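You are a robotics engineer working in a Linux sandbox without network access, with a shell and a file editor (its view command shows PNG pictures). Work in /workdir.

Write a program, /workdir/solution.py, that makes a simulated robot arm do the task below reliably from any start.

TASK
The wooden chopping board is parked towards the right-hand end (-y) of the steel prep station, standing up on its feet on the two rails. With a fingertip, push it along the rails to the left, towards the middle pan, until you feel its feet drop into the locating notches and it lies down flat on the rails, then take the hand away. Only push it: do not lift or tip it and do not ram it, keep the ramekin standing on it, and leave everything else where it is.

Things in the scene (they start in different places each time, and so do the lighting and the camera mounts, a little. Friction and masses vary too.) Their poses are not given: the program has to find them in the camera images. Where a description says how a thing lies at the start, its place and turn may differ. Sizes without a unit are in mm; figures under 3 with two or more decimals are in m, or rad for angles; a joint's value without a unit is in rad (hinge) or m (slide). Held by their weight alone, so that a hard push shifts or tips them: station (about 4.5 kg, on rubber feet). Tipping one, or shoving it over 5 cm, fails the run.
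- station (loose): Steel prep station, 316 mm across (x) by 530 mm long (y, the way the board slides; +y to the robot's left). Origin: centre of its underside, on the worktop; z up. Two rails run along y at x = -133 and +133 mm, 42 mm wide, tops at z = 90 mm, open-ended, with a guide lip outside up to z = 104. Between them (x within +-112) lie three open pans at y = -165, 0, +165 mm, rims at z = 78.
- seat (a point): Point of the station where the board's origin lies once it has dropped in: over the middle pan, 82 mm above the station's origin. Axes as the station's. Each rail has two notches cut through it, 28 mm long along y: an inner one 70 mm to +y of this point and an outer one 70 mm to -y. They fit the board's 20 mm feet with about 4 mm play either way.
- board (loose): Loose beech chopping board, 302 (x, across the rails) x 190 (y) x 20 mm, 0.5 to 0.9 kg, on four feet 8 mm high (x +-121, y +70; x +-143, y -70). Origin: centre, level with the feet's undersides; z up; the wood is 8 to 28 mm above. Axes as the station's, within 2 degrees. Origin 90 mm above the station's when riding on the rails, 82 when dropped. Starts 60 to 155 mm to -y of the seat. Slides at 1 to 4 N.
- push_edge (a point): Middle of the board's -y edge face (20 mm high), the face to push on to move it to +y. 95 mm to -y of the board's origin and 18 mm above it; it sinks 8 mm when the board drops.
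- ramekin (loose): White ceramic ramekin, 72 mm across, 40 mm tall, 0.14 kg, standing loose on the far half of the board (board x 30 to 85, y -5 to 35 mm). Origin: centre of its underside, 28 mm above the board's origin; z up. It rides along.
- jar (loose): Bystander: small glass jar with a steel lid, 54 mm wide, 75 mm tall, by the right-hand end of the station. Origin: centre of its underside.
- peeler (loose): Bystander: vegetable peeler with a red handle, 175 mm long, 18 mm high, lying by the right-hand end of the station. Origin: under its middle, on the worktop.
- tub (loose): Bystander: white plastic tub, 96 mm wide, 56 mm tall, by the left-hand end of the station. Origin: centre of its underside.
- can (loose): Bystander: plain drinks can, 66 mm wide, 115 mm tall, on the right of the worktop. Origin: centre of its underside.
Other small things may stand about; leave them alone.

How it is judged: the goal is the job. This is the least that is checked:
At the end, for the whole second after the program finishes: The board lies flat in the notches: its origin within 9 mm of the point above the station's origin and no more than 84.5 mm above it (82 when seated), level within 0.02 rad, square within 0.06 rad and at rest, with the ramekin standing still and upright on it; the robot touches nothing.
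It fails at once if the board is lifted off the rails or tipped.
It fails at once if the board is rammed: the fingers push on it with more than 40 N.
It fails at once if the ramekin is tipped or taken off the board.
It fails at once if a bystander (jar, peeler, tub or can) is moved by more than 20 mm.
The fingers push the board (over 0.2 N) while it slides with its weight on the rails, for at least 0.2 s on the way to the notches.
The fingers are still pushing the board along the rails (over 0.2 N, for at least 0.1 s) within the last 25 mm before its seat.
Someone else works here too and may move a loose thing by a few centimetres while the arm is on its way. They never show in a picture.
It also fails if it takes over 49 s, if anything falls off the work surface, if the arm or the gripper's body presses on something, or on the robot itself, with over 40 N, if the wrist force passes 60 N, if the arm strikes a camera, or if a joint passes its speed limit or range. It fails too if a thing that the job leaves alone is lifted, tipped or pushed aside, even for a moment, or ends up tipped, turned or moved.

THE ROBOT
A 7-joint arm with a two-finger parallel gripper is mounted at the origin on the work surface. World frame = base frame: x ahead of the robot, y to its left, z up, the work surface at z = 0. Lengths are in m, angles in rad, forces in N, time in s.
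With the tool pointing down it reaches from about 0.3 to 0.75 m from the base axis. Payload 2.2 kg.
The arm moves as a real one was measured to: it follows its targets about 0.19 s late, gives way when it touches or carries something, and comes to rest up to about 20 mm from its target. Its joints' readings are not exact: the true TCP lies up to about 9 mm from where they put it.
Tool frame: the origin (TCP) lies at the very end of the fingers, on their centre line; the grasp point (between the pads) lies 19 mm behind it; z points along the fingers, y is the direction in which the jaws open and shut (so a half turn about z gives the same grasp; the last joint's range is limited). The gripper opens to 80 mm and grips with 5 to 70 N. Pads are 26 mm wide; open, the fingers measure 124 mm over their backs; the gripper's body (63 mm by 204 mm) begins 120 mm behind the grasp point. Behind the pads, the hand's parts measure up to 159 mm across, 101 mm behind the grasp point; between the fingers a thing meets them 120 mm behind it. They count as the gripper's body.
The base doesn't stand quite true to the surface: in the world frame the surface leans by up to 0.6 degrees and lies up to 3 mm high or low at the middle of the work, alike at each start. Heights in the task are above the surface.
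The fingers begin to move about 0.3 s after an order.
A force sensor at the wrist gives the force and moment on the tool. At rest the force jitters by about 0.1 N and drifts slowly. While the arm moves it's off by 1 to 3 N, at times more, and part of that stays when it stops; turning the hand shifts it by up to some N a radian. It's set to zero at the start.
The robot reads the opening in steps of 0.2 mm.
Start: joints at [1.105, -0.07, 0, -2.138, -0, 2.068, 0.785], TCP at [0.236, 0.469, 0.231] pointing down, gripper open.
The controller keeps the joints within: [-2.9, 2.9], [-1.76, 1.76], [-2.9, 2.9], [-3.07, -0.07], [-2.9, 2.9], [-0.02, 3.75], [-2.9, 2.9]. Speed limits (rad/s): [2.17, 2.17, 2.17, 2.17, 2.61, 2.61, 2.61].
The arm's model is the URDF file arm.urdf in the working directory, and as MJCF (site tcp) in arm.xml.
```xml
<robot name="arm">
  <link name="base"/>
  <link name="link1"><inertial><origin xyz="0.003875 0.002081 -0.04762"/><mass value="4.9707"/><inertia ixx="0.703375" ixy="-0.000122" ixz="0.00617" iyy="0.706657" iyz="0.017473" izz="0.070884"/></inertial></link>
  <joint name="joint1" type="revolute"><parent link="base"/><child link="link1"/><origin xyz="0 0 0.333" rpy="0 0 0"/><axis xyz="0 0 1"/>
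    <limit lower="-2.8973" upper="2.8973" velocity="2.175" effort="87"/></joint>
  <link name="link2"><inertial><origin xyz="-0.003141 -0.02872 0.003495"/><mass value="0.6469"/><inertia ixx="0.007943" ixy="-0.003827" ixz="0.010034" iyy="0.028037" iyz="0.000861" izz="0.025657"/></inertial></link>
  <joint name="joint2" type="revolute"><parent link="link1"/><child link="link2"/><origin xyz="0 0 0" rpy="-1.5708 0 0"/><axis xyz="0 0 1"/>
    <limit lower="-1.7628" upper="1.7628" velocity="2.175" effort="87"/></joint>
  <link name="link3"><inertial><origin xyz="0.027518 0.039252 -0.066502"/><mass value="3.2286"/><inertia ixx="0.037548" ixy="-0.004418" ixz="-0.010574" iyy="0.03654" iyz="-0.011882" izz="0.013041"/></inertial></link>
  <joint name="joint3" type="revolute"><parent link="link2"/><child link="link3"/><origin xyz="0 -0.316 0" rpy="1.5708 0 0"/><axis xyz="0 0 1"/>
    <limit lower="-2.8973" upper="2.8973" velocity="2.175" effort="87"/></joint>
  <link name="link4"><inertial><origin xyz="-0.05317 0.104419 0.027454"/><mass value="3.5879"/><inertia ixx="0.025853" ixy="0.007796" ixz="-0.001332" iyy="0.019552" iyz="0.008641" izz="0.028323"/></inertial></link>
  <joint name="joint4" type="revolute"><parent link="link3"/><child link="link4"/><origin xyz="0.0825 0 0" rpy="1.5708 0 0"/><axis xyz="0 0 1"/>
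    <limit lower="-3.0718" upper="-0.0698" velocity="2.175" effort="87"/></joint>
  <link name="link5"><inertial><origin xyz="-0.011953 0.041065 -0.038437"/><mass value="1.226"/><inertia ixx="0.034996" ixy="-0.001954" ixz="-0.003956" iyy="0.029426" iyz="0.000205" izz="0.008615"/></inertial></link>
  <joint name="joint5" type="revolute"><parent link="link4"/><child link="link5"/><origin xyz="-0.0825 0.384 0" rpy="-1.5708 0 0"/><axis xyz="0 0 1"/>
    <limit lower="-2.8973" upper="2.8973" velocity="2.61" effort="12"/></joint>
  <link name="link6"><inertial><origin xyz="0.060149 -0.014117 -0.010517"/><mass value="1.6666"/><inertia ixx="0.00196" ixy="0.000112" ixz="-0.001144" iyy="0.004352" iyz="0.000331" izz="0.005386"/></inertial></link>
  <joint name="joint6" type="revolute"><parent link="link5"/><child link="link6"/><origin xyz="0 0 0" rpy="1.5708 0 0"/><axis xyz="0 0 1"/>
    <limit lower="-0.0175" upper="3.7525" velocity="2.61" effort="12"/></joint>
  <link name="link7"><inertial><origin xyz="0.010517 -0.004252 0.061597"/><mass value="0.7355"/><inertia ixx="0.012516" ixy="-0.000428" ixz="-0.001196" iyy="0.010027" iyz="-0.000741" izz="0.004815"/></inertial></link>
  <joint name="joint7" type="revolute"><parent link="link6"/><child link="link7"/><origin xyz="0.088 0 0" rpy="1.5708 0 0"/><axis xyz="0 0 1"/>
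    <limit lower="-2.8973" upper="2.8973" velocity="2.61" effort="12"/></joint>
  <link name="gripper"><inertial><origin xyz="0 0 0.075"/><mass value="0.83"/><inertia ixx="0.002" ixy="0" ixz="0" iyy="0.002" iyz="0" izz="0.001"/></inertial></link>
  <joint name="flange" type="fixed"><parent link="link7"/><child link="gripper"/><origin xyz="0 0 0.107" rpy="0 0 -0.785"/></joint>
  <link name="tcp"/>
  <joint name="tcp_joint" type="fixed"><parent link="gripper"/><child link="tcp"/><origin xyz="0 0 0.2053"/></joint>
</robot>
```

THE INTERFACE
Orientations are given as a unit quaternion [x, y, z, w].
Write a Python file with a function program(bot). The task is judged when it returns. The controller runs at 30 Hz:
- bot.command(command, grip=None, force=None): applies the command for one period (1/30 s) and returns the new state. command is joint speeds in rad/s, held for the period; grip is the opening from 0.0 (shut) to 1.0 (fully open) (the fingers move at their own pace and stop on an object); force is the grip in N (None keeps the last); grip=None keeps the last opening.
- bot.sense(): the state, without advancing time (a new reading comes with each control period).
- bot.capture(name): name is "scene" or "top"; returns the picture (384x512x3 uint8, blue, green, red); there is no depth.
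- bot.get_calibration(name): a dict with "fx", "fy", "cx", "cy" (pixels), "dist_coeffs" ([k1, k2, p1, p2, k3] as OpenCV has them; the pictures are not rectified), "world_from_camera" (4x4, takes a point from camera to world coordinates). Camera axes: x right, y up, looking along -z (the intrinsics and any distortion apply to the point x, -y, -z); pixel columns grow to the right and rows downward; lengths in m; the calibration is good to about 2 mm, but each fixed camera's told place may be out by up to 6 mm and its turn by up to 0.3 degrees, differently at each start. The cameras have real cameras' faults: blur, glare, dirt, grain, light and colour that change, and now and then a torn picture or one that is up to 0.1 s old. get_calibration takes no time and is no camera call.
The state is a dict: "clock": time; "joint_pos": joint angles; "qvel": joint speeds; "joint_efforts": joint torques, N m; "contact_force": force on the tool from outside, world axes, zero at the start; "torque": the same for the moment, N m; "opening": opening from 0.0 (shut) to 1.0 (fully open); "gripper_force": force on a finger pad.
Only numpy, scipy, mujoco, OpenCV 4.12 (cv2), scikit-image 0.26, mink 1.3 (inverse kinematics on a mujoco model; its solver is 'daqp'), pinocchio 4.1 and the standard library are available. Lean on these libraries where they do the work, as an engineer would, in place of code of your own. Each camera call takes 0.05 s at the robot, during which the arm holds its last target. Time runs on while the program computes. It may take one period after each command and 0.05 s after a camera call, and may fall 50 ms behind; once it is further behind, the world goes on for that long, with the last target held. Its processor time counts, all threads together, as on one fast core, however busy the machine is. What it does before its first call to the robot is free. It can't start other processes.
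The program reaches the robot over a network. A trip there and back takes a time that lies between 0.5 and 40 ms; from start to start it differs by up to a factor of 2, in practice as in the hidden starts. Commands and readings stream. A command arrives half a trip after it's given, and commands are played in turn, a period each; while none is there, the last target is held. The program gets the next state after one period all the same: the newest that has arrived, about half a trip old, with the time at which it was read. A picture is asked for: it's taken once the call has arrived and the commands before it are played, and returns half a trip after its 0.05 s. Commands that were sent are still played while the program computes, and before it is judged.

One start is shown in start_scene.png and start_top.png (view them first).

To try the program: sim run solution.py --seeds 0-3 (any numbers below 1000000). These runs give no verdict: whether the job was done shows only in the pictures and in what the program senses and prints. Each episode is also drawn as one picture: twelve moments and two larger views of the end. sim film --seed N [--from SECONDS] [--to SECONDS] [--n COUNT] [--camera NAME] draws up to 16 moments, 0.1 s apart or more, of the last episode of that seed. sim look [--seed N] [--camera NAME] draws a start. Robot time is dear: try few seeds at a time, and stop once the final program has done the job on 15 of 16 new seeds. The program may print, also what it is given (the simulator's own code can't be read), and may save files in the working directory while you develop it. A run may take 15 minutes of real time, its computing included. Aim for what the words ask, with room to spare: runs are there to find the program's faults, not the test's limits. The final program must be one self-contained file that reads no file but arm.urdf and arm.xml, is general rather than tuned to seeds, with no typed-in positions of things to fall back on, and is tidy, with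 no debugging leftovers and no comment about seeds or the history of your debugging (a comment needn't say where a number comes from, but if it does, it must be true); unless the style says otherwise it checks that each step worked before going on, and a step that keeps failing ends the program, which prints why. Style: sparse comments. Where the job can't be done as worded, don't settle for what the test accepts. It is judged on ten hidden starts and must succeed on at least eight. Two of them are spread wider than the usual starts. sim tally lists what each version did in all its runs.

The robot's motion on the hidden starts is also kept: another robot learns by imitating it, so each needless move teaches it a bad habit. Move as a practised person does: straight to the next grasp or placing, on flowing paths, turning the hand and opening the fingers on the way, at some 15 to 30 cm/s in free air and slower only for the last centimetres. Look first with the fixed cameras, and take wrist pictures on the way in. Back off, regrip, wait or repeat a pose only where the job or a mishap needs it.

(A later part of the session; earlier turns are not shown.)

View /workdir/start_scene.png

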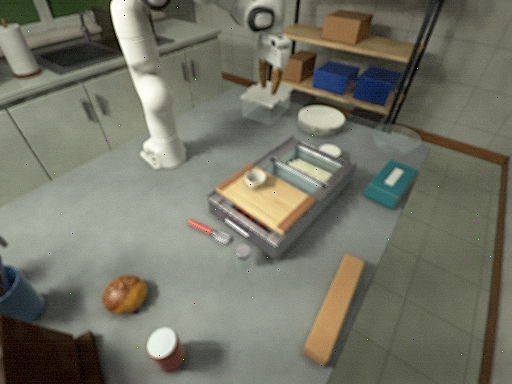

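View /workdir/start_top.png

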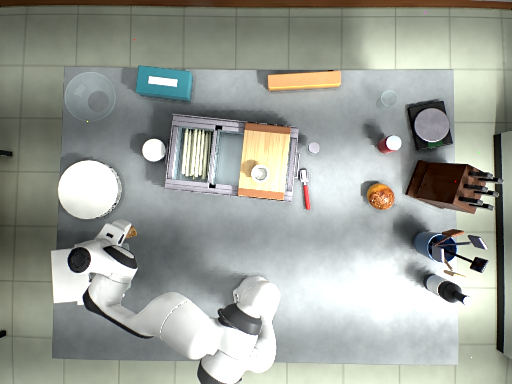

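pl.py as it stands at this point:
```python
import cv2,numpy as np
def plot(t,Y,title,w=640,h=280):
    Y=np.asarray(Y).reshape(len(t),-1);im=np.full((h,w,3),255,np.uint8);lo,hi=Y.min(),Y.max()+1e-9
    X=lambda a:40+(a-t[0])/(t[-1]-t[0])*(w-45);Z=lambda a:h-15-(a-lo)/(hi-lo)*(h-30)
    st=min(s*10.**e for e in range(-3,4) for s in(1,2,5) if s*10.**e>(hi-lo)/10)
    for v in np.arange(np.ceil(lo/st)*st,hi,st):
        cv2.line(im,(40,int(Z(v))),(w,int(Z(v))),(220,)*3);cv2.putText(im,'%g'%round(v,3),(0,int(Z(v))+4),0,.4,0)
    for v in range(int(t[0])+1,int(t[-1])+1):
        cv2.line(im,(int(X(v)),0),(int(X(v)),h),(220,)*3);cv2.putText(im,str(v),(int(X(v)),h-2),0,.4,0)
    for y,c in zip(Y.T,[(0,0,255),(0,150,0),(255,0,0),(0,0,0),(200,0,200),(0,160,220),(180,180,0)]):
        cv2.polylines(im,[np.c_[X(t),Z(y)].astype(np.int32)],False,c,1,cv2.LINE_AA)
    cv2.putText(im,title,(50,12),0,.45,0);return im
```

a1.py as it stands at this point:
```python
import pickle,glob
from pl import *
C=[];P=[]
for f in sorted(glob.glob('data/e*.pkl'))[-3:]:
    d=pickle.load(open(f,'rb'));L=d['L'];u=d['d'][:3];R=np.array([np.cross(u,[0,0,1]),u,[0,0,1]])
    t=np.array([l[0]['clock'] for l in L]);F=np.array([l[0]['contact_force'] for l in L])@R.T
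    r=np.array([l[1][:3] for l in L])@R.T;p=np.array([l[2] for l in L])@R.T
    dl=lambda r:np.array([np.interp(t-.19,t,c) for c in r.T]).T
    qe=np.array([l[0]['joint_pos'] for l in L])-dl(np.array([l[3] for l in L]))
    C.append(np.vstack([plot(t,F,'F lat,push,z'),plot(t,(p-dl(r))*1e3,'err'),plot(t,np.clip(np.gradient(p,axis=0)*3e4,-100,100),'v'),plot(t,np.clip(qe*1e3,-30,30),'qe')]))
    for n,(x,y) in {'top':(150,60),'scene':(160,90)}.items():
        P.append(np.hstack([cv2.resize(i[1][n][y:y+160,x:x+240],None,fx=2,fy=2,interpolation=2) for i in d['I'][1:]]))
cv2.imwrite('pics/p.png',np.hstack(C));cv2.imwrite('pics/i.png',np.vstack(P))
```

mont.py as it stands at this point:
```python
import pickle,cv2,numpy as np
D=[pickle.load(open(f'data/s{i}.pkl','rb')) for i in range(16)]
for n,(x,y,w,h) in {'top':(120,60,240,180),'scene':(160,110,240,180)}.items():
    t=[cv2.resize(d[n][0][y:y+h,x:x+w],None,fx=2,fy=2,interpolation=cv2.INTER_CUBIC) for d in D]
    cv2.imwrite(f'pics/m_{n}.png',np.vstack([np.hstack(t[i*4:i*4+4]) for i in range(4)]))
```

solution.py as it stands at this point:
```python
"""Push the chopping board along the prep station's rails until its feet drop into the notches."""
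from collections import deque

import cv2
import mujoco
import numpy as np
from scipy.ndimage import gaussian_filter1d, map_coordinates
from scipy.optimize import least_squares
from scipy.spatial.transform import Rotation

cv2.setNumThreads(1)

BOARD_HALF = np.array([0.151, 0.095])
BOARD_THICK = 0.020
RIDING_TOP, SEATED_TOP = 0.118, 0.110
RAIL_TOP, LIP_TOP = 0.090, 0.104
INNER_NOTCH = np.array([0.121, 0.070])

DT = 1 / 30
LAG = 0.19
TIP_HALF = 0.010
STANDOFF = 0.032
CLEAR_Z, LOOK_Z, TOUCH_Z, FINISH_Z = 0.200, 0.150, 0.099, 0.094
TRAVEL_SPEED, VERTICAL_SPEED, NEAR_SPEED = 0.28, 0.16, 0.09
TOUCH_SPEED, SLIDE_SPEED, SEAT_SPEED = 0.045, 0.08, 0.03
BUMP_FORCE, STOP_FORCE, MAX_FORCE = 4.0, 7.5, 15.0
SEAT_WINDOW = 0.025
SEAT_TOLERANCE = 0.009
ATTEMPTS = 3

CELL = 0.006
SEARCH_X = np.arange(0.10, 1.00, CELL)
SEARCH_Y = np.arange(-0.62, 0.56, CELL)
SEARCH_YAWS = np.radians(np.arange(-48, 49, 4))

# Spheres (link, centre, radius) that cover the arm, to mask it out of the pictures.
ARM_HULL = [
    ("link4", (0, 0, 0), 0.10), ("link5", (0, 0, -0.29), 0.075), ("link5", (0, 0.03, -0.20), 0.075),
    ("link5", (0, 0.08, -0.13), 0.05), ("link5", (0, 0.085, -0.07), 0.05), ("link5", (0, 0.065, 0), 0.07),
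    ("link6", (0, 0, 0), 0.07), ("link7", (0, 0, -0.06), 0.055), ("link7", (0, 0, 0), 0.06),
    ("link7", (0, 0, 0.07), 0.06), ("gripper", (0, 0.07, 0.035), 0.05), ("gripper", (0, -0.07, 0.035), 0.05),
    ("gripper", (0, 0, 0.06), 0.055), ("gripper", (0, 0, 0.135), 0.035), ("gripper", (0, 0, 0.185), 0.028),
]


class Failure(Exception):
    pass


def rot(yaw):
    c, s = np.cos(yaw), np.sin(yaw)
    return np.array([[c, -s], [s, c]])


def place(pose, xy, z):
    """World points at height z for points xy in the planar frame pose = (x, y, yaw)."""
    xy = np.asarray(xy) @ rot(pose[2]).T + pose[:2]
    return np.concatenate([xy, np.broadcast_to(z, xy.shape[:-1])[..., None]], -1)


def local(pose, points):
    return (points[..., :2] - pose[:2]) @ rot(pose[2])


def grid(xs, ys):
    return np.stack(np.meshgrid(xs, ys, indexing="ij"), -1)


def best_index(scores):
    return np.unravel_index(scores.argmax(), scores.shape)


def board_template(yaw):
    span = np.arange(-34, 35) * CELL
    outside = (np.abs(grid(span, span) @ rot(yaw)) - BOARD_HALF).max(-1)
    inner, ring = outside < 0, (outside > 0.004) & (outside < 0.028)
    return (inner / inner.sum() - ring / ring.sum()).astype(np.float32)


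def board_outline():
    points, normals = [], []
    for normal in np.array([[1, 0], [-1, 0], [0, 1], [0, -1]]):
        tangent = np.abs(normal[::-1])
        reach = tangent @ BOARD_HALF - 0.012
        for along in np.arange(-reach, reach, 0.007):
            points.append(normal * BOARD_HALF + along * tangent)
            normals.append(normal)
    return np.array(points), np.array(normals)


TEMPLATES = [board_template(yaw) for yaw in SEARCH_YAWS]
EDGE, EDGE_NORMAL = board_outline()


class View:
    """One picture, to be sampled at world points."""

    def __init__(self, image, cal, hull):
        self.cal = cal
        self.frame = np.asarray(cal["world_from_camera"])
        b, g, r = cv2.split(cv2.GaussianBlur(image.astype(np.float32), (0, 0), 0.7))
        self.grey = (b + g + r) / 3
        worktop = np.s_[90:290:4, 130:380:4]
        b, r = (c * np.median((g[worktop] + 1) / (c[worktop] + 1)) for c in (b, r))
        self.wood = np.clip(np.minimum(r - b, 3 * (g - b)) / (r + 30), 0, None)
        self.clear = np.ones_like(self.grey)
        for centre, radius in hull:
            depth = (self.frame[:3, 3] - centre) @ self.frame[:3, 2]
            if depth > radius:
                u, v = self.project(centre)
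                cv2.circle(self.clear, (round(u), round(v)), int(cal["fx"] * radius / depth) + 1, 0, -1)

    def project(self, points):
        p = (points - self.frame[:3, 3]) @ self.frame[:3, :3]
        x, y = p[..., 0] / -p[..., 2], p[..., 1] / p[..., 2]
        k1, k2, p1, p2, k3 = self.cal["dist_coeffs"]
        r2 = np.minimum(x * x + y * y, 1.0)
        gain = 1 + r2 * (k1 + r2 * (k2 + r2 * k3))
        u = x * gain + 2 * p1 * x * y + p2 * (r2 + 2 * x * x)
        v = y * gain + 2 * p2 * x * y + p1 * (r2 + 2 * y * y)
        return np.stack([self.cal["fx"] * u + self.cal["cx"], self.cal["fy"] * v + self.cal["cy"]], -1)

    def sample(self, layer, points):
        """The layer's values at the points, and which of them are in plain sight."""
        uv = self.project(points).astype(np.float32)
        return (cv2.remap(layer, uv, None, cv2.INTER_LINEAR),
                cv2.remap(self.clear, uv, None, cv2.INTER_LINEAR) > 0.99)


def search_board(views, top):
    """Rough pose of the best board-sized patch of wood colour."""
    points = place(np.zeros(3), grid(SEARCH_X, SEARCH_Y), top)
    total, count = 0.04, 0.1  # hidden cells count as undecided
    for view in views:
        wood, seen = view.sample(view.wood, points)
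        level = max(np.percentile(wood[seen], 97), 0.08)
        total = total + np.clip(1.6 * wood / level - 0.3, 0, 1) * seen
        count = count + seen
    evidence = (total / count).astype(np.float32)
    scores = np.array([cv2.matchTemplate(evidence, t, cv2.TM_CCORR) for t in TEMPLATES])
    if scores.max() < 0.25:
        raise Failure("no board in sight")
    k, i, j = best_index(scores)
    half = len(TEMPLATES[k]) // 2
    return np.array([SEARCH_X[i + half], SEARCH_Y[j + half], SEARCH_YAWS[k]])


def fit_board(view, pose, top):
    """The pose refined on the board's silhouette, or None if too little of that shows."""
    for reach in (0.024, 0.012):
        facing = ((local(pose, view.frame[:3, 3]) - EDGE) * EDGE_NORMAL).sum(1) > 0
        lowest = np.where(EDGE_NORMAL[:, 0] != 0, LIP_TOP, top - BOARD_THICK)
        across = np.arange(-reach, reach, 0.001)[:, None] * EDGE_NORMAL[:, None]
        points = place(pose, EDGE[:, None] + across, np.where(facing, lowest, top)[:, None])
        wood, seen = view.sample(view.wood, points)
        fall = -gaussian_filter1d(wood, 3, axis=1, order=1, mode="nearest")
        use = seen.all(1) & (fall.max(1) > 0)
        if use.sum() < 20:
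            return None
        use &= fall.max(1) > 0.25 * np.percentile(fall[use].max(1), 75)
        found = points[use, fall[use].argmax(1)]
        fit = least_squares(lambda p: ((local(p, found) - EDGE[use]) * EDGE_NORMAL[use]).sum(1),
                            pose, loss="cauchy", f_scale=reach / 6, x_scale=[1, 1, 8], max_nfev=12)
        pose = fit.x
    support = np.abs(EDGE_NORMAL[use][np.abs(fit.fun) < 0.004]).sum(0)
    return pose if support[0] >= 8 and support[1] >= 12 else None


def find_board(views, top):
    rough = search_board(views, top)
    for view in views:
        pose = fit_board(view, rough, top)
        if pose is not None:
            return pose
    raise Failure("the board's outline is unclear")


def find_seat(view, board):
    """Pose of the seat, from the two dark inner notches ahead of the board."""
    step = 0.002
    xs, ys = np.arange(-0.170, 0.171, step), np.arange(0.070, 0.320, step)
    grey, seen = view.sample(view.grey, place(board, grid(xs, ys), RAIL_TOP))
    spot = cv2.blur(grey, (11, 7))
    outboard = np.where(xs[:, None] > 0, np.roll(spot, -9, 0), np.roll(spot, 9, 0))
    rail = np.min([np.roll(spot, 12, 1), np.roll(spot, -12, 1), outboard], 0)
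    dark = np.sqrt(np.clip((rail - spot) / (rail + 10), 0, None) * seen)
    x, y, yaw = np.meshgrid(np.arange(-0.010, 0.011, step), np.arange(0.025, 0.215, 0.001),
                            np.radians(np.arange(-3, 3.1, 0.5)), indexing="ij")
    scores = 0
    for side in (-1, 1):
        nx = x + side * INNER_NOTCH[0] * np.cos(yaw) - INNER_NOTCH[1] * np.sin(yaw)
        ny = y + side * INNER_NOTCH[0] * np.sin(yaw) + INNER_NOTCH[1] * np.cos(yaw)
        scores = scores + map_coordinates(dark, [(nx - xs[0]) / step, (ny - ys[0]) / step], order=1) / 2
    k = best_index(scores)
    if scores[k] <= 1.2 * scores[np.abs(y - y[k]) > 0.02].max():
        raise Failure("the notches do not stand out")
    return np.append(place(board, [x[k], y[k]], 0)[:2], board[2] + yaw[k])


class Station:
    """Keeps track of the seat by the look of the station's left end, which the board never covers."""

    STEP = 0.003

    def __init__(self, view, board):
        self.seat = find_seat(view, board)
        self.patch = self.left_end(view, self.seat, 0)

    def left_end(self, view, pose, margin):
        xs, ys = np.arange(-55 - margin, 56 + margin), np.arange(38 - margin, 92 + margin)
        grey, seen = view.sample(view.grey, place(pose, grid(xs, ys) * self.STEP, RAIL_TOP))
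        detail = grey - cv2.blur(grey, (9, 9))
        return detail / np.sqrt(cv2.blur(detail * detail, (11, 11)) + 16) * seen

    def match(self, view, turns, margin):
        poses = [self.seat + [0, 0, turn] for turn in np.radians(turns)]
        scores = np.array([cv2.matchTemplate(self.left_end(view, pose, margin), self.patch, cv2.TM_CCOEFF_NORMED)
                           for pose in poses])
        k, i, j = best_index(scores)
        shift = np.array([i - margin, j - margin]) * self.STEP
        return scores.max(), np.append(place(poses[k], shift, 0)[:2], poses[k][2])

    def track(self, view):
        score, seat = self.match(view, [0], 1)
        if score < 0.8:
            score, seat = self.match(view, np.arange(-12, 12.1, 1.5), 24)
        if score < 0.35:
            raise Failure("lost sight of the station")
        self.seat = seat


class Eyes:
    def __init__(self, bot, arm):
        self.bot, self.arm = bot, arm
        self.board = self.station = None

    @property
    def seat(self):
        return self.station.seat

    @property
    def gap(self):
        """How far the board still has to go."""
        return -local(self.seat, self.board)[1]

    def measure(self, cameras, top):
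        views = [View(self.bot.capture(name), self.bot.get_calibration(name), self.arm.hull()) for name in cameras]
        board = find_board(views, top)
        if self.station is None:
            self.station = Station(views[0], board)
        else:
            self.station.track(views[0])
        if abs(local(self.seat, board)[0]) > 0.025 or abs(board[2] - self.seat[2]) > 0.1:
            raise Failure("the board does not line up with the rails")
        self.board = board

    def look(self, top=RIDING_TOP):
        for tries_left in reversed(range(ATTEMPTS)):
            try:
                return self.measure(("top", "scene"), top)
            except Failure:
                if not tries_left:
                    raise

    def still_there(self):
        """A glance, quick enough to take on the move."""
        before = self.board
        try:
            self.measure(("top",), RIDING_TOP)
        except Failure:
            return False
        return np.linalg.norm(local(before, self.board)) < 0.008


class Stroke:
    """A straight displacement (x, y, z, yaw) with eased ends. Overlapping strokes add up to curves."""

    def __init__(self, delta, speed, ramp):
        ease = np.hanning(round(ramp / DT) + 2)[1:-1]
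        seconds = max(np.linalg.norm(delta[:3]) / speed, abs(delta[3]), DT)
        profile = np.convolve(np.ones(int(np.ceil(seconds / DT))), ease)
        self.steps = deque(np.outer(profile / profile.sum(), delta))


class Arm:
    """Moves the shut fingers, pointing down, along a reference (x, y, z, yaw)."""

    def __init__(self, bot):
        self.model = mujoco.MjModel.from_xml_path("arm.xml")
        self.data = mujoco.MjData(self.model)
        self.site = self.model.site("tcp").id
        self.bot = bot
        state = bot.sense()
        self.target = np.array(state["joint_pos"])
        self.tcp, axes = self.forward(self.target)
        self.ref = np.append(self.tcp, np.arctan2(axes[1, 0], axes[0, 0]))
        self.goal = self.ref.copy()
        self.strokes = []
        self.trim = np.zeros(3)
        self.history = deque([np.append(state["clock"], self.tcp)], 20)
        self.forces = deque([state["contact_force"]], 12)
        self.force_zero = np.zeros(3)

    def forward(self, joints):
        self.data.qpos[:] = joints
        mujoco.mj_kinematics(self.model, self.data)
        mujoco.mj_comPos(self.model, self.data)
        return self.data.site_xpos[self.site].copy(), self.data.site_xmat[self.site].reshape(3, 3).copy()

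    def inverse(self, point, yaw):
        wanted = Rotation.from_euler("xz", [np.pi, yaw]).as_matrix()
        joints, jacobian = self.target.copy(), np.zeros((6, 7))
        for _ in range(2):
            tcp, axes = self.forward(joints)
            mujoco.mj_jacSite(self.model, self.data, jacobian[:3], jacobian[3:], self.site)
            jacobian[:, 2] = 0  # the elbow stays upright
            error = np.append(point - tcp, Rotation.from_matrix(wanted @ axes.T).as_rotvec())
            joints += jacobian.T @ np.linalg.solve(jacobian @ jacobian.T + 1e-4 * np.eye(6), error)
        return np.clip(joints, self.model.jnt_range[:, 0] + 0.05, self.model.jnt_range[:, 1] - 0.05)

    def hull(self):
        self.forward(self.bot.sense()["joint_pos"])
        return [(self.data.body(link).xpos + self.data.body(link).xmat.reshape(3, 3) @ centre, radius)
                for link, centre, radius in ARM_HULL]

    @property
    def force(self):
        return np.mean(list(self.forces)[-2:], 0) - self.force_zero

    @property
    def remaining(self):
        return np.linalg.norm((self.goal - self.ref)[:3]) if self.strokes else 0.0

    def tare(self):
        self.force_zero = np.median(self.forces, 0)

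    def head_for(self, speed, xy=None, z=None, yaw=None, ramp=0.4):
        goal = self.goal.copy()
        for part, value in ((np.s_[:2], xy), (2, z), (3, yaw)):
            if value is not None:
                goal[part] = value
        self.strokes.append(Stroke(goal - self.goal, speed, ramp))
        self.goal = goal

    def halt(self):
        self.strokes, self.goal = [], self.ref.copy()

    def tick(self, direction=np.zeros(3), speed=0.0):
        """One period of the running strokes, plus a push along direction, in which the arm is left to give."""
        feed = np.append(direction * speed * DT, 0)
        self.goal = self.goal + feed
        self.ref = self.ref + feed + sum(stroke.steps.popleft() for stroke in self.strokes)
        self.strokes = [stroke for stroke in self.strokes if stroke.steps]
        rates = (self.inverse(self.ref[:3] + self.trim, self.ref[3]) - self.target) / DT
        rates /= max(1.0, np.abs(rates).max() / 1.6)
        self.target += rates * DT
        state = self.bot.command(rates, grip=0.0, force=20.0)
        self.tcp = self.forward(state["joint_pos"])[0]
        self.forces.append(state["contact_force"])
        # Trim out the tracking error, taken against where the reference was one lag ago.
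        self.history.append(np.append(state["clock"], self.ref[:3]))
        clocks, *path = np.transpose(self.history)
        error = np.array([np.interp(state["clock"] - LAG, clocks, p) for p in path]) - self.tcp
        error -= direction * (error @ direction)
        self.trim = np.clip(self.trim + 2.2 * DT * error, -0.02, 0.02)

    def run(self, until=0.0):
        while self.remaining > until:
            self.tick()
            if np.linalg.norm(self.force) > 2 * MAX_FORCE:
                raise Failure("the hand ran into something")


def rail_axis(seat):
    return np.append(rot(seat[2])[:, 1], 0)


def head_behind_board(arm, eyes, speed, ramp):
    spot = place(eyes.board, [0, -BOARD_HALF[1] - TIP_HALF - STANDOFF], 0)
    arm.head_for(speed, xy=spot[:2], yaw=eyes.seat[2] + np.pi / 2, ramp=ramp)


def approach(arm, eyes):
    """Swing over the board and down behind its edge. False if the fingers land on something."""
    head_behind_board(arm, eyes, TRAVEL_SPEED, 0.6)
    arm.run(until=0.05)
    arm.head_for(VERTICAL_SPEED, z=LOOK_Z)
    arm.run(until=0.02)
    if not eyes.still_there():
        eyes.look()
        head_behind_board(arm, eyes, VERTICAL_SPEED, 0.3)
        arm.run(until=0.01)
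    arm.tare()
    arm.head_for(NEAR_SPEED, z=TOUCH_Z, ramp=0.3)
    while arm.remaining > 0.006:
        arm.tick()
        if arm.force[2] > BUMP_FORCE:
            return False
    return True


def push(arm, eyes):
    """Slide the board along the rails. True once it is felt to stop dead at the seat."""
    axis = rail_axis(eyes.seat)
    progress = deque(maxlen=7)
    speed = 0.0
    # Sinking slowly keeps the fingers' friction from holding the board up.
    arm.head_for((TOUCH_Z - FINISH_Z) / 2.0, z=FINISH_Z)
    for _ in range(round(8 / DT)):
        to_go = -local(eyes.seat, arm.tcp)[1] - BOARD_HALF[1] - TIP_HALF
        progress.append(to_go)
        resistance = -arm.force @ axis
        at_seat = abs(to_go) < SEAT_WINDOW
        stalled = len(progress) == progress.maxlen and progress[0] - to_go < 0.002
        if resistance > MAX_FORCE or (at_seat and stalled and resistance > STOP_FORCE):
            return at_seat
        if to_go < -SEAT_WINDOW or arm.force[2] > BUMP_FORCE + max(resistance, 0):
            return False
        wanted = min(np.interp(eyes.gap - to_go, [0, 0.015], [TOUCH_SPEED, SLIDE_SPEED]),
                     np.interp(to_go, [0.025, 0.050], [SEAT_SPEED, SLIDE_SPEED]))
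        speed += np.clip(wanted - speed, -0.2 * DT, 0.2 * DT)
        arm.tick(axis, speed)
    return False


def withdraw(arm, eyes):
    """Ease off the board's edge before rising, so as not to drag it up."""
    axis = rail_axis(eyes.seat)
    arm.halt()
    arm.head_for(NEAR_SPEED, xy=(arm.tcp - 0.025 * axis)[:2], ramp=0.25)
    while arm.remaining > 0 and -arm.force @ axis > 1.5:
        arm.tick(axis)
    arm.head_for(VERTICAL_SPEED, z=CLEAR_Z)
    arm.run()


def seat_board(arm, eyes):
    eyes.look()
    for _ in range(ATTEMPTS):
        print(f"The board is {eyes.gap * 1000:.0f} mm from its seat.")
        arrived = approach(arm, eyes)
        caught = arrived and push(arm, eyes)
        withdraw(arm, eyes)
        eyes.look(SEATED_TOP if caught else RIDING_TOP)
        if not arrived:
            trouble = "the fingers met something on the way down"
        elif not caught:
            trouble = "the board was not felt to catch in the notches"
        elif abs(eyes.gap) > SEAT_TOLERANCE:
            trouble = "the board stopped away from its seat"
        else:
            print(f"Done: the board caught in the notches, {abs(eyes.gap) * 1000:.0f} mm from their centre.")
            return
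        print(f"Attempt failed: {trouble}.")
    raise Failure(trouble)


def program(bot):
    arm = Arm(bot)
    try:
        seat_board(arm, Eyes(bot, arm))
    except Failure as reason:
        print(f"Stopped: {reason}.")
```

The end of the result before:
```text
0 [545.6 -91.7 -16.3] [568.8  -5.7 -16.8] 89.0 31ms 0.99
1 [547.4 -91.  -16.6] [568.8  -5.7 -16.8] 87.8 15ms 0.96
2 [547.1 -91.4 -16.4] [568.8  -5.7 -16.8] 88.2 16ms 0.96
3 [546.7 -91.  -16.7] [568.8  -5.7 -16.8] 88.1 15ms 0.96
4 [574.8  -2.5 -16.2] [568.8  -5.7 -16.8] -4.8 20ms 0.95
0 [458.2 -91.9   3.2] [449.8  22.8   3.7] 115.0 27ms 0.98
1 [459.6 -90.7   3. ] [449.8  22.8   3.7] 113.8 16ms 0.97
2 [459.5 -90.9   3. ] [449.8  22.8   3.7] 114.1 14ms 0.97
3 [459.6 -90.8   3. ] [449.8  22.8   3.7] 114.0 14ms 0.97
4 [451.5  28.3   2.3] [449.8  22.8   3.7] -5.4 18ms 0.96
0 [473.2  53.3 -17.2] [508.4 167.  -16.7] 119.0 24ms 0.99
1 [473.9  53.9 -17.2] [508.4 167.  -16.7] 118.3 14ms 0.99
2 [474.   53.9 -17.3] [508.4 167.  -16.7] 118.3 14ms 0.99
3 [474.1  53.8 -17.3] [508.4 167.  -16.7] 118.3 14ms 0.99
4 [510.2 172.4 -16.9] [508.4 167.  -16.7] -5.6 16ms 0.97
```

```bash
cd /workdir; python3 - <<'E'
s=open('solution.py').read()
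s=s.replace("SEAT_TOLERANCE = 0.009\n","SEAT_TOLERANCE = 0.008\n").replace("INNER_NOTCH = np.array([0.121, 0.070])\n","INNER_NOTCH = np.array([0.121, 0.070])\nNOTCH_PLAY = 0.004\n")
s=s.replace("""        if not arrived:
""","""        short = eyes.gap + NOTCH_PLAY
        if short < -SEAT_TOLERANCE:
            raise Failure("the board lies beyond its seat")
        if not arrived:
""").replace("elif abs(eyes.gap) > SEAT_TOLERANCE","elif short > SEAT_TOLERANCE").replace("stopped away from","stopped short of")
open('solution.py','w').write(s)
E
cat solution.py dev_tail.py > dev.py; sim run dev.py --seeds 7-12 | grep -v drawn
cat > a2.py <<'E'
import pickle,glob,sys
from pl import *
C=[]
for f in ([glob.glob('data/d*%s.pkl'%a)[0] for a in sys.argv[1:]] or sorted(glob.glob('data/d*.pkl'))[-3:]):
    d=pickle.load(open(f,'rb'));L=d['L'];u=d['d'][:3];R=np.array([np.cross(u,[0,0,1]),u,[0,0,1]])
    t=np.array([l[0]['clock'] for l in L]);F=np.array([l[0]['contact_force'] for l in L])@R.T
    p=(np.array([l[2] for l in L])-np.r_[d['M'][-1][1][:2],0])@R.T*1e3
    v=np.gradient(p,axis=0)/np.maximum(np.gradient(t),.01)[:,None]
    C.append(np.vstack([plot(t,F,'F lat,push,z'),plot(t,np.clip(p-[0,-105,94],-25,25),'pos'),plot(t,np.c_[v,np.linalg.norm(v,axis=1)],'v'),plot(t,[l[0]['qvel'] for l in L],'qvel')]))
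cv2.imwrite('pics/p.png',np.hstack(C))
E
python3 a2.py
```

View /workdir/pics/p.png

```text
seed 7: ran (9.22 s)
  peaks (forces smoothed over 0.04 s; joint_speed as a share of its limit): {'wrist_N': 9.6, 'joint_speed': 0.31}
  printed:
      t0.10 2 [480.4 172.9 -10.8] [493.9 243.6 -10.8] gap 72.0 cpu 33
    The board is 72 mm from its seat.
      t2.58 1 [481.5 173.8 -10.9] [493.9 243.6 -10.8] gap 71.0 cpu 19
      push True [-1.00e-01 -1.02e+02] 0.0927 [-2.3 -7.2  1.2] [ 0.  -0.5  0.7]
      t7.92 2 [498.1 248.8 -11. ] [493.9 243.6 -10.8] gap -5.9 cpu 25
    Done: the board caught in the notches, 6 mm from their centre.
    1799215018342879289
seed 8: ran (10.22 s)
  peaks (forces smoothed over 0.04 s; joint_speed as a share of its limit): {'wrist_N': 10.05, 'joint_speed': 0.38}
  printed:
      t0.10 2 [462.3  24.6  11.6] [436.5 140.8  12.1] gap 119.0 cpu 34
    The board is 119 mm from its seat.
      t3.12 1 [463.4  25.9  11.3] [436.5 140.8  12.1] gap 118.0 cpu 18
      push True [  -0.3 -104.7] 0.0942 [ 1.7 -7.5  0.4] [ 1.3 -1.4  0.4]
      t8.93 2 [434.1 145.2  11.3] [436.5 140.8  12.1] gap -4.8 cpu 26
    Done: the board caught in the notches, 5 mm from their centre.
    1799215019409316745
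seed 9: ran (10.18 s)
  peaks (forces smoothed over 0.04 s; joint_speed as a share of its limit): {'wrist_N': 9.9, 'joint_speed': 0.36}
  printed:
      t0.10 2 [ 508.9 -160.9   10.9] [493.7 -92.5  10.9] gap 70.0 cpu 33
    The board is 70 mm from its seat.
      t3.78 1 [ 509.7 -159.9   10.7] [493.7 -92.5  10.9] gap 69.2 cpu 19
      push True [   1.4 -112.8] 0.0956 [ 1.1 -7.8 -0.7] [-0.2 -0.6  0.5]
      t8.88 2 [491.5 -79.5  10.9] [493.7 -92.5  10.9] gap -13.2 cpu 28
    Stopped: the board lies beyond its seat.
    1799215019514625139
seed 10: ran (11.12 s)
  peaks (forces smoothed over 0.04 s; joint_speed as a share of its limit): {'wrist_N': 10.09, 'joint_speed': 0.38}
  printed:
      t0.10 2 [ 470.9 -226.9  -14.1] [505.7 -88.2 -13.6] gap 143.0 cpu 32
    The board is 143 mm from its seat.
      t3.92 1 [ 471.  -226.5  -14.3] [505.7 -88.2 -13.6] gap 142.5 cpu 18
      push True [  -3.2 -113.1] 0.0936 [-2.5 -7.5 -0.7] [ 0.2 -1.3  0.6]
      t9.82 2 [503.6 -83.6 -14.1] [505.7 -88.2 -13.6] gap -4.1 cpu 27
    Done: the board caught in the notches, 4 mm from their centre.
    1799215019724818916
seed 11: ran (9.93 s, 0.05 s of it while the program computed)
  peaks (forces smoothed over 0.04 s; joint_speed as a share of its limit): {'wrist_N': 9.64, 'joint_speed': 0.36}
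  printed:
      t0.10 2 [478.5 -87.9 -18.5] [500.5 -22.5 -19. ] gap 69.0 cpu 34
    The board is 69 mm from its seat.
      t3.42 1 [479.6 -84.  -19.5] [500.5 -22.5 -19. ] gap 65.0 cpu 44
      push True [   1.2 -106.4] 0.0939 [-2.5 -7.1 -1.3] [ 0.3 -1.   0.8]
      t8.58 2 [503.  -14.3 -19.6] [500.5 -22.5 -19. ] gap -8.6 cpu 47
    Done: the board caught in the notches, 9 mm from their centre.
    1799215026149165683
seed 12: ran (10.22 s)
  peaks (forces smoothed over 0.04 s; joint_speed as a share of its limit): {'wrist_N': 9.89, 'joint_speed': 0.34}
  printed:
      t0.10 2 [482.2   0.9 -13.1] [512.5 130.4 -12.6] gap 133.0 cpu 35
    The board is 133 mm from its seat.
      t3.15 1 [483.9   1.5 -13.1] [512.5 130.4 -12.6] gap 132.1 cpu 18
      push True [  -2.3 -111.5] 0.092 [-3.3 -7.1  1.6] [-0.1 -0.9  0.3]
      t8.93 2 [514.6 136.5 -12.6] [512.5 130.4 -12.6] gap -6.3 cpu 29
    Done: the board caught in the notches, 6 mm from their centre.
    1799215027226434799
6 run
```

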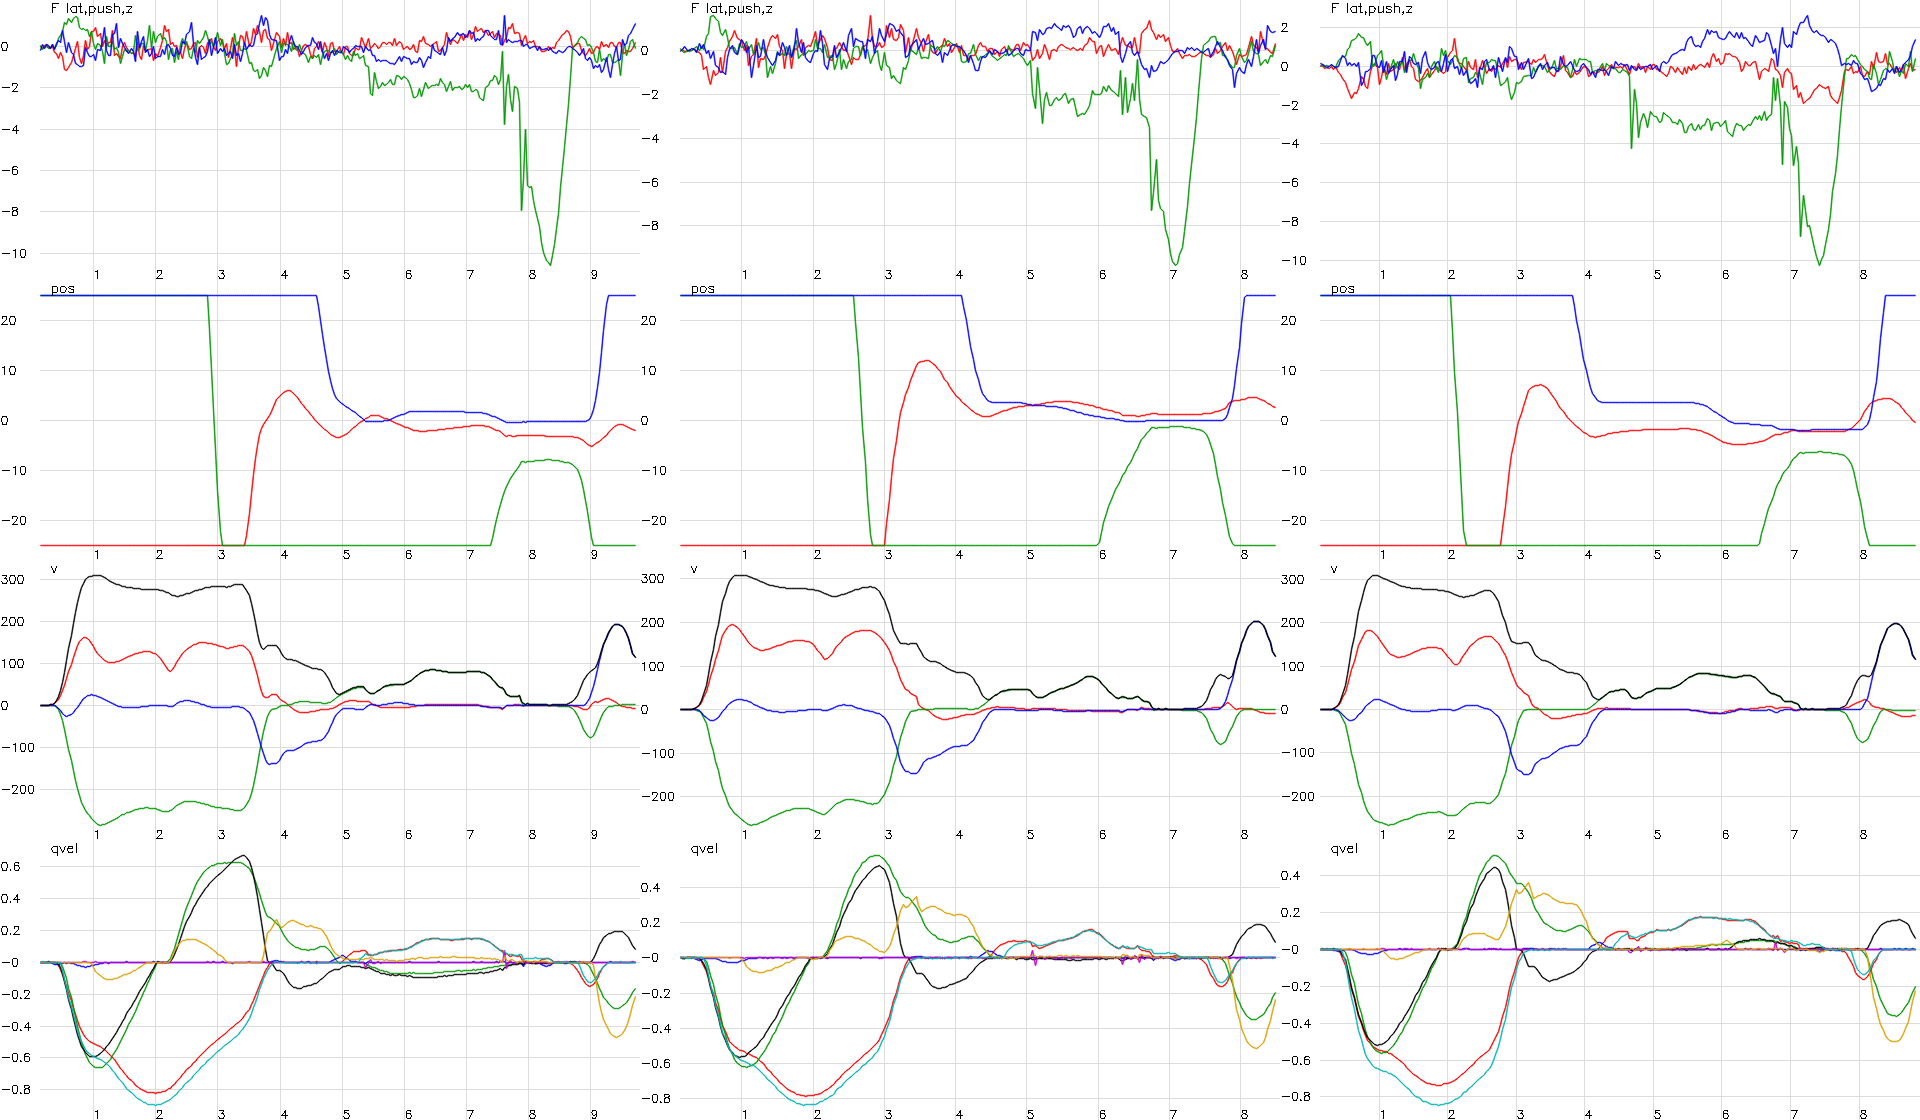

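```bash
cd /workdir; cat > a3.py <<'E'
import pickle,glob,sys
from solution import *
R=[]
for a in sys.argv[1:]:
    d=pickle.load(open(glob.glob('data/d*%s.pkl'%a)[0],'rb'));b,s=d['M'][-1];row=[]
    for im,cal,h in d['I'][-2:]:
        v=View(im,cal,h);c=v.project(place(s,[0,0],.1)).astype(int)-60
        for I in (im,cv2.cvtColor((np.clip(v.wood*400+(1-v.clear)*60,0,255)).astype('u1'),8)):
            I=cv2.resize(I[c[1]:c[1]+120,c[0]:c[0]+120],None,fx=4,fy=4,interpolation=2)
            for p in (v.project(place(b,EDGE,.11))-c+.5)*4: cv2.circle(I,tuple(p.astype(int)),1,(255,0,0),-1)
            row.append(I)
    R.append(np.hstack(row))
cv2.imwrite('pics/i.png',np.vstack(R))
E
python3 a3.py 625139 165683
```

View /workdir/pics/i.png

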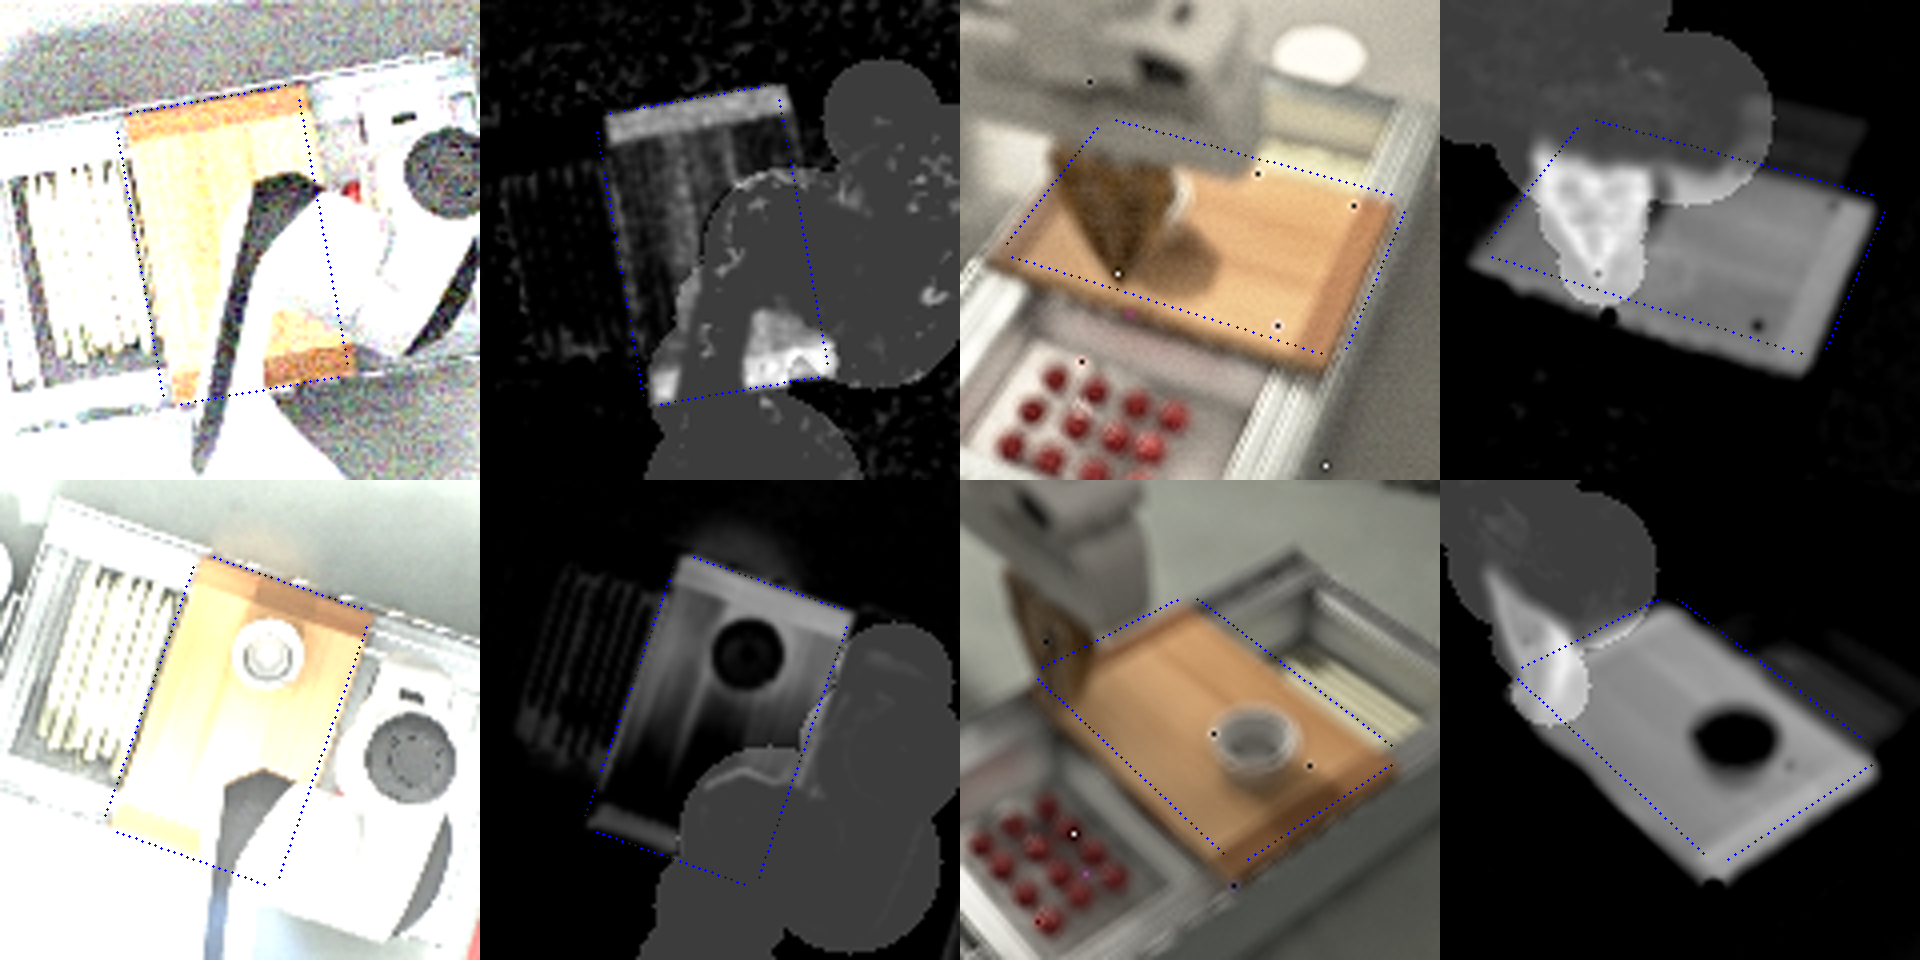

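```bash
cd /workdir; python3 - <<'E'
s=open('solution.py').read()
s=s.replace("TIP_HALF = 0.010","TIP_HALF = 0.013").replace("STANDOFF = 0.032","STANDOFF = 0.030").replace("0.28, 0.16, 0.09","0.27, 0.16, 0.09")
s=s.replace("""        fall = -gaussian""","""        wood = np.maximum(wood, 0.35 * np.percentile(wood * seen, 97))  # pale vegetables are not wood
        fall = -gaussian""").replace("(fall.max(1) > 0)","(fall.max(1) > 1e-4)")
open('solution.py','w').write(s)
E
cat > t4.py <<'E'
import pickle,glob
from solution import *
k=np.array([1e3,1e3,57.3])
for f in sorted(glob.glob('data/d*.pkl')):
    d=pickle.load(open(f,'rb'));V=[View(*i) for i in d['I']];s=d['M'][-1][1];o=f[-10:]
    for vs,top in((V[:2],.118),(V[2:3],.118),(V[-2:],.11)):
        r=search_board(vs,top);o+=' |'
        for v in vs:
            p=fit_board(v,r,top);o+=' None' if p is None else ' (%5.1f %6.1f %4.1f)'%(*local(s,p)*1e3,(p[2]-s[2])*57.3)
    print(o)
for i in range(16):
    d=pickle.load(open(f'data/s{i}.pkl','rb'));o=''
    for j in range(3):
        V=[View(d[n][j],d['cal'][n],[]) for n in('top','scene')];b=fit_board(V[0],search_board(V,.118),.118);o+=str((local(find_seat(V[0],b),b)*1e3).round())
    print(i,o)
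E
python3 t4.py
```

```text
879289.pkl | (  0.2  -72.9 -0.1) (  2.5  -64.2 -1.8) | ( -0.2  -73.3 -0.3) | (  1.7    5.6 -0.0) (  2.2    8.4 -1.2)
316745.pkl | (  1.4 -119.6 -0.6) (  8.6 -129.0 -0.5) | (  0.5 -120.5 -0.7) | ( -2.9    4.6 -0.8) (  7.4   -4.2 -0.8)
625139.pkl | (  2.0  -68.1 -0.2) ( -6.8  -68.8 -0.1) | None | None (-10.2    4.1 -0.6)
818916.pkl | ( -0.4 -143.1 -0.5) (  7.1 -141.9 -1.2) | ( -2.1 -144.4 -0.7) | ( -3.8    4.3 -0.6) (  6.7    5.1 -1.1)
165683.pkl | ( -0.6  -67.7 -0.6) ( 11.3  -74.0 -1.7) | ( -2.1  -67.6  0.0) | ( -1.6    6.4 -1.0) (  7.6   -3.0  0.2)
434799.pkl | ( -0.8 -133.0 -0.4) (  4.0 -140.6 -1.6) | ( -0.8 -134.4 -0.6) | ( -0.4    5.0 -0.2) (  5.4   -2.3 -1.9)
0 [ -1. -69.][ -1. -69.][ -1. -69.]
1 [   0. -114.][   0. -114.][  -1. -115.]
2 [  2. -90.][  0. -90.][  0. -90.]
3 [   5. -115.][   5. -115.][   2. -116.]
4 [  -1. -119.][  -1. -119.][  -1. -119.]
5 [   1. -118.][   1. -117.][   1. -118.]
6 [  2. -96.][  2. -96.][ -1. -95.]
7 [ -1. -73.][ -1. -73.][ -1. -73.]
8 [   1. -119.][   1. -119.][   1. -119.]
9 [  1. -69.][  3. -69.][  1. -69.]
10 [   1. -143.][   2. -142.][   1. -143.]
11 [ -1. -68.][ -3. -65.][ -1. -69.]
12 [  -1. -133.][  -1. -133.][  -1. -133.]
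13 [  1. -67.][  2. -68.][  1. -69.]
14 [   0. -106.][   3. -105.][  -1. -105.]
15 [   5. -143.][   4. -144.][   5. -143.]
```

```bash
cd /workdir; python3 - <<'E'
s=open('solution.py').read()
a=s.index("def find_board(");b=s.index("def find_seat(")
s=s[:a]+s[b:]
s=s.replace("support[0] >= 8 and support[1] >= 12","support.min() >= 8")
s=s.replace("self.board = self.station = None","self.board = self.station = self.scene_offset = None")
s=s.replace("""    def measure(self""","""    def find_board(self, views, top):
        \"\"\"The board's pose as the top camera has it, with the scene camera standing in when needed.\"\"\"
        rough = search_board(views, top)
        above = fit_board(views[0], rough, top)
        aside = fit_board(views[1], rough, top) if len(views) > 1 else None
        if self.station is None:
            self.scene_offset = 0 if above is None or aside is None else above - aside
        if above is None and aside is None:
            raise Failure("the board's outline is unclear")
        return aside + self.scene_offset if above is None else above

    def measure(self""").replace("board = find_board(views","board = self.find_board(views")
s=s.replace("np.arange(-0.010, 0.011, step)","np.arange(-0.014, 0.015, step)")
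open('solution.py','w').write(s)
E
python3 t4.py | head -6
cat solution.py dev_tail.py > dev.py; sim run dev.py --seeds 16-23 | grep -v drawn
```

```text
879289.pkl | (  0.2  -72.9 -0.1) (  2.5  -64.2 -1.8) | ( -0.2  -73.3 -0.3) | (  1.7    5.6 -0.0) (  2.2    8.4 -1.2)
316745.pkl | (  1.4 -119.6 -0.6) (  8.6 -129.0 -0.5) | (  0.5 -120.5 -0.7) | ( -2.9    4.6 -0.8) (  7.4   -4.2 -0.8)
625139.pkl | (  2.0  -68.1 -0.2) ( -6.8  -68.8 -0.1) | None | None (-10.2    4.1 -0.6)
818916.pkl | ( -0.4 -143.1 -0.5) (  7.1 -141.9 -1.2) | ( -2.1 -144.4 -0.7) | ( -3.8    4.3 -0.6) (  6.7    5.1 -1.1)
165683.pkl | ( -0.6  -67.7 -0.6) ( 11.3  -74.0 -1.7) | ( -2.1  -67.6  0.0) | ( -1.6    6.4 -1.0) (  7.6   -3.0  0.2)
434799.pkl | ( -0.8 -133.0 -0.4) (  4.0 -140.6 -1.6) | ( -0.8 -134.4 -0.6) | ( -0.4    5.0 -0.2) (  5.4   -2.3 -1.9)
seed 16: ran (10.99 s)
  peaks (forces smoothed over 0.04 s; joint_speed as a share of its limit): {'wrist_N': 11.15, 'joint_speed': 0.34}
  printed:
      t0.10 2 [442.4  -2.1  -6.4] [457.4 150.2  -5.9] gap 153.0 cpu 49
    The board is 153 mm from its seat.
      t3.18 1 [442.5  -2.8  -6.3] [457.4 150.2  -5.9] gap 153.8 cpu 18
      push True [ -2.5 -98.6] 0.0933 [-3.4 -7.8  3.3] [ 0.4 -0.2  0.3]
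      t9.69 2 [456.7 155.2  -5.8] [457.4 150.2  -5.9] gap -4.9 cpu 29
    Done: the board caught in the notches, 5 mm from their centre.
    1799215076383388239
seed 17: ran (10.62 s)
  peaks (forces smoothed over 0.04 s; joint_speed as a share of its limit): {'wrist_N': 9.11, 'joint_speed': 0.3}
  printed:
      t0.10 2 [580.  -96.7  -5.4] [591.4  22.8  -5.4] gap 120.0 cpu 53
    The board is 120 mm from its seat.
      t3.72 1 [578.9 -96.9  -5.7] [591.4  22.8  -5.4] gap 120.3 cpu 18
      push True [   0.2 -113.6] 0.0944 [-0.2 -7.6  0.3] [ 0.  -0.7  0.3]
      t9.32 2 [587.4  28.2  -5.8] [591.4  22.8  -5.4] gap -5.0 cpu 33
    Done: the board caught in the notches, 5 mm from their centre.
    1799215075979238683
seed 18: ran (10.12 s)
  peaks (forces smoothed over 0.04 s; joint_speed as a share of its limit): {'wrist_N': 10.31, 'joint_speed': 0.33}
  printed:
      t0.10 2 [472.5  44.3 -16. ] [499.3 144.8 -17. ] gap 103.9 cpu 49
    The board is 104 mm from its seat.
      fail no board in sight
      t3.12 2 [472.   43.6 -15.7] [499.3 144.8 -17. ] gap 104.7 cpu 34
      push True [   8.  -107.9] 0.0932 [-3.7 -7.2  1.9] [ 0.4 -0.9  0.8]
      t8.82 2 [504.2 141.2 -17.3] [499.3 144.8 -17. ] gap 2.0 cpu 31
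    Done: the board caught in the notches, 2 mm from their centre.
    1799215075903671838
seed 19: ran (9.46 s)
  peaks (forces smoothed over 0.04 s; joint_speed as a share of its limit): {'wrist_N': 9.94, 'joint_speed': 0.29}
  printed:
      t0.10 2 [523.1 128.1 -17.2] [548.8 211.2 -17.7] gap 87.0 cpu 50
    The board is 87 mm from its seat.
      t2.82 1 [521.8 126.5 -17.8] [548.8 211.2 -17.7] gap 89.0 cpu 20
      push True [   2.8 -111.7] 0.0926 [-2.4 -7.6  0.5] [ 0.3 -0.9  0.3]
      t8.16 2 [552.1 215.3 -17.5] [548.8 211.2 -17.7] gap -4.9 cpu 28
    Done: the board caught in the notches, 5 mm from their centre.
    1799215075193121830
seed 20: ran (11.19 s)
  peaks (forces smoothed over 0.04 s; joint_speed as a share of its limit): {'wrist_N': 9.57, 'joint_speed': 0.31}
  printed:
      t0.10 2 [583.2 -53.2   1.1] [576.2  95.7   0.6] gap 149.0 cpu 40
    The board is 149 mm from its seat.
      t3.62 1 [580.5 -55.8   1. ] [576.2  95.7   0.6] gap 151.6 cpu 17
      push True [   5.8 -104.8] 0.0937 [-0.5 -7.8  0.3] [-0.4 -1.1  0.7]
      t9.89 2 [573.4  99.3   0.9] [576.2  95.7   0.6] gap -3.6 cpu 30
    Done: the board caught in the notches, 4 mm from their centre.
    1799215084394879102
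seed 21: ran (9.25 s)
  peaks (forces smoothed over 0.04 s; joint_speed as a share of its limit): {'wrist_N': 8.55, 'joint_speed': 0.3}
  printed:
      t0.10 2 [562.5   4.  -16.4] [580.3  64.5 -15.9] gap 63.0 cpu 47
    The board is 63 mm from its seat.
      t3.28 1 [562.    3.5 -16.7] [580.3  64.5 -15.9] gap 63.7 cpu 17
      push True [  -2.5 -116.4] 0.093 [-4.  -6.7  1.7] [ 0.2 -0.6  0.5]
      t7.95 2 [580.8  70.8 -16.4] [580.3  64.5 -15.9] gap -6.2 cpu 29
    Done: the board caught in the notches, 6 mm from their centre.
    1799215083984122906
seed 22: ran (10.02 s)
  peaks (forces smoothed over 0.04 s; joint_speed as a share of its limit): {'wrist_N': 8.98, 'joint_speed': 0.32}
  printed:
      t0.10 2 [627.8 -21.5   6.3] [619.1  39.9   5.8] gap 62.0 cpu 48
    The board is 62 mm from its seat.
      t3.62 1 [626.2 -21.8   6. ] [619.1  39.9   5.8] gap 62.1 cpu 18
      push True [   3.8 -108.4] 0.0953 [ 0.5 -7.5 -0.1] [ 0.7 -0.7  0.4]
      t8.72 2 [615.1  46.4   5.7] [619.1  39.9   5.8] gap -6.9 cpu 30
    Done: the board caught in the notches, 7 mm from their centre.
    1799215084942228899
seed 23: ran (9.98 s)
  peaks (forces smoothed over 0.04 s; joint_speed as a share of its limit): {'wrist_N': 10.21, 'joint_speed': 0.31}
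  printed:
      t0.10 2 [535.4 -44.5 -15.7] [555.6  27.7 -15.2] gap 75.0 cpu 46
    The board is 75 mm from its seat.
      t3.42 1 [534.2 -45.4 -16. ] [555.6  27.7 -15.2] gap 76.2 cpu 18
      push True [  -3.5 -105.6] 0.0925 [-3.4 -7.3  1.8] [-0.1 -0.3  0.9]
      t8.68 2 [554.   33.1 -15.8] [555.6  27.7 -15.2] gap -4.8 cpu 28
    Done: the board caught in the notches, 5 mm from their centre.
    1799215085180828715
8 run
```

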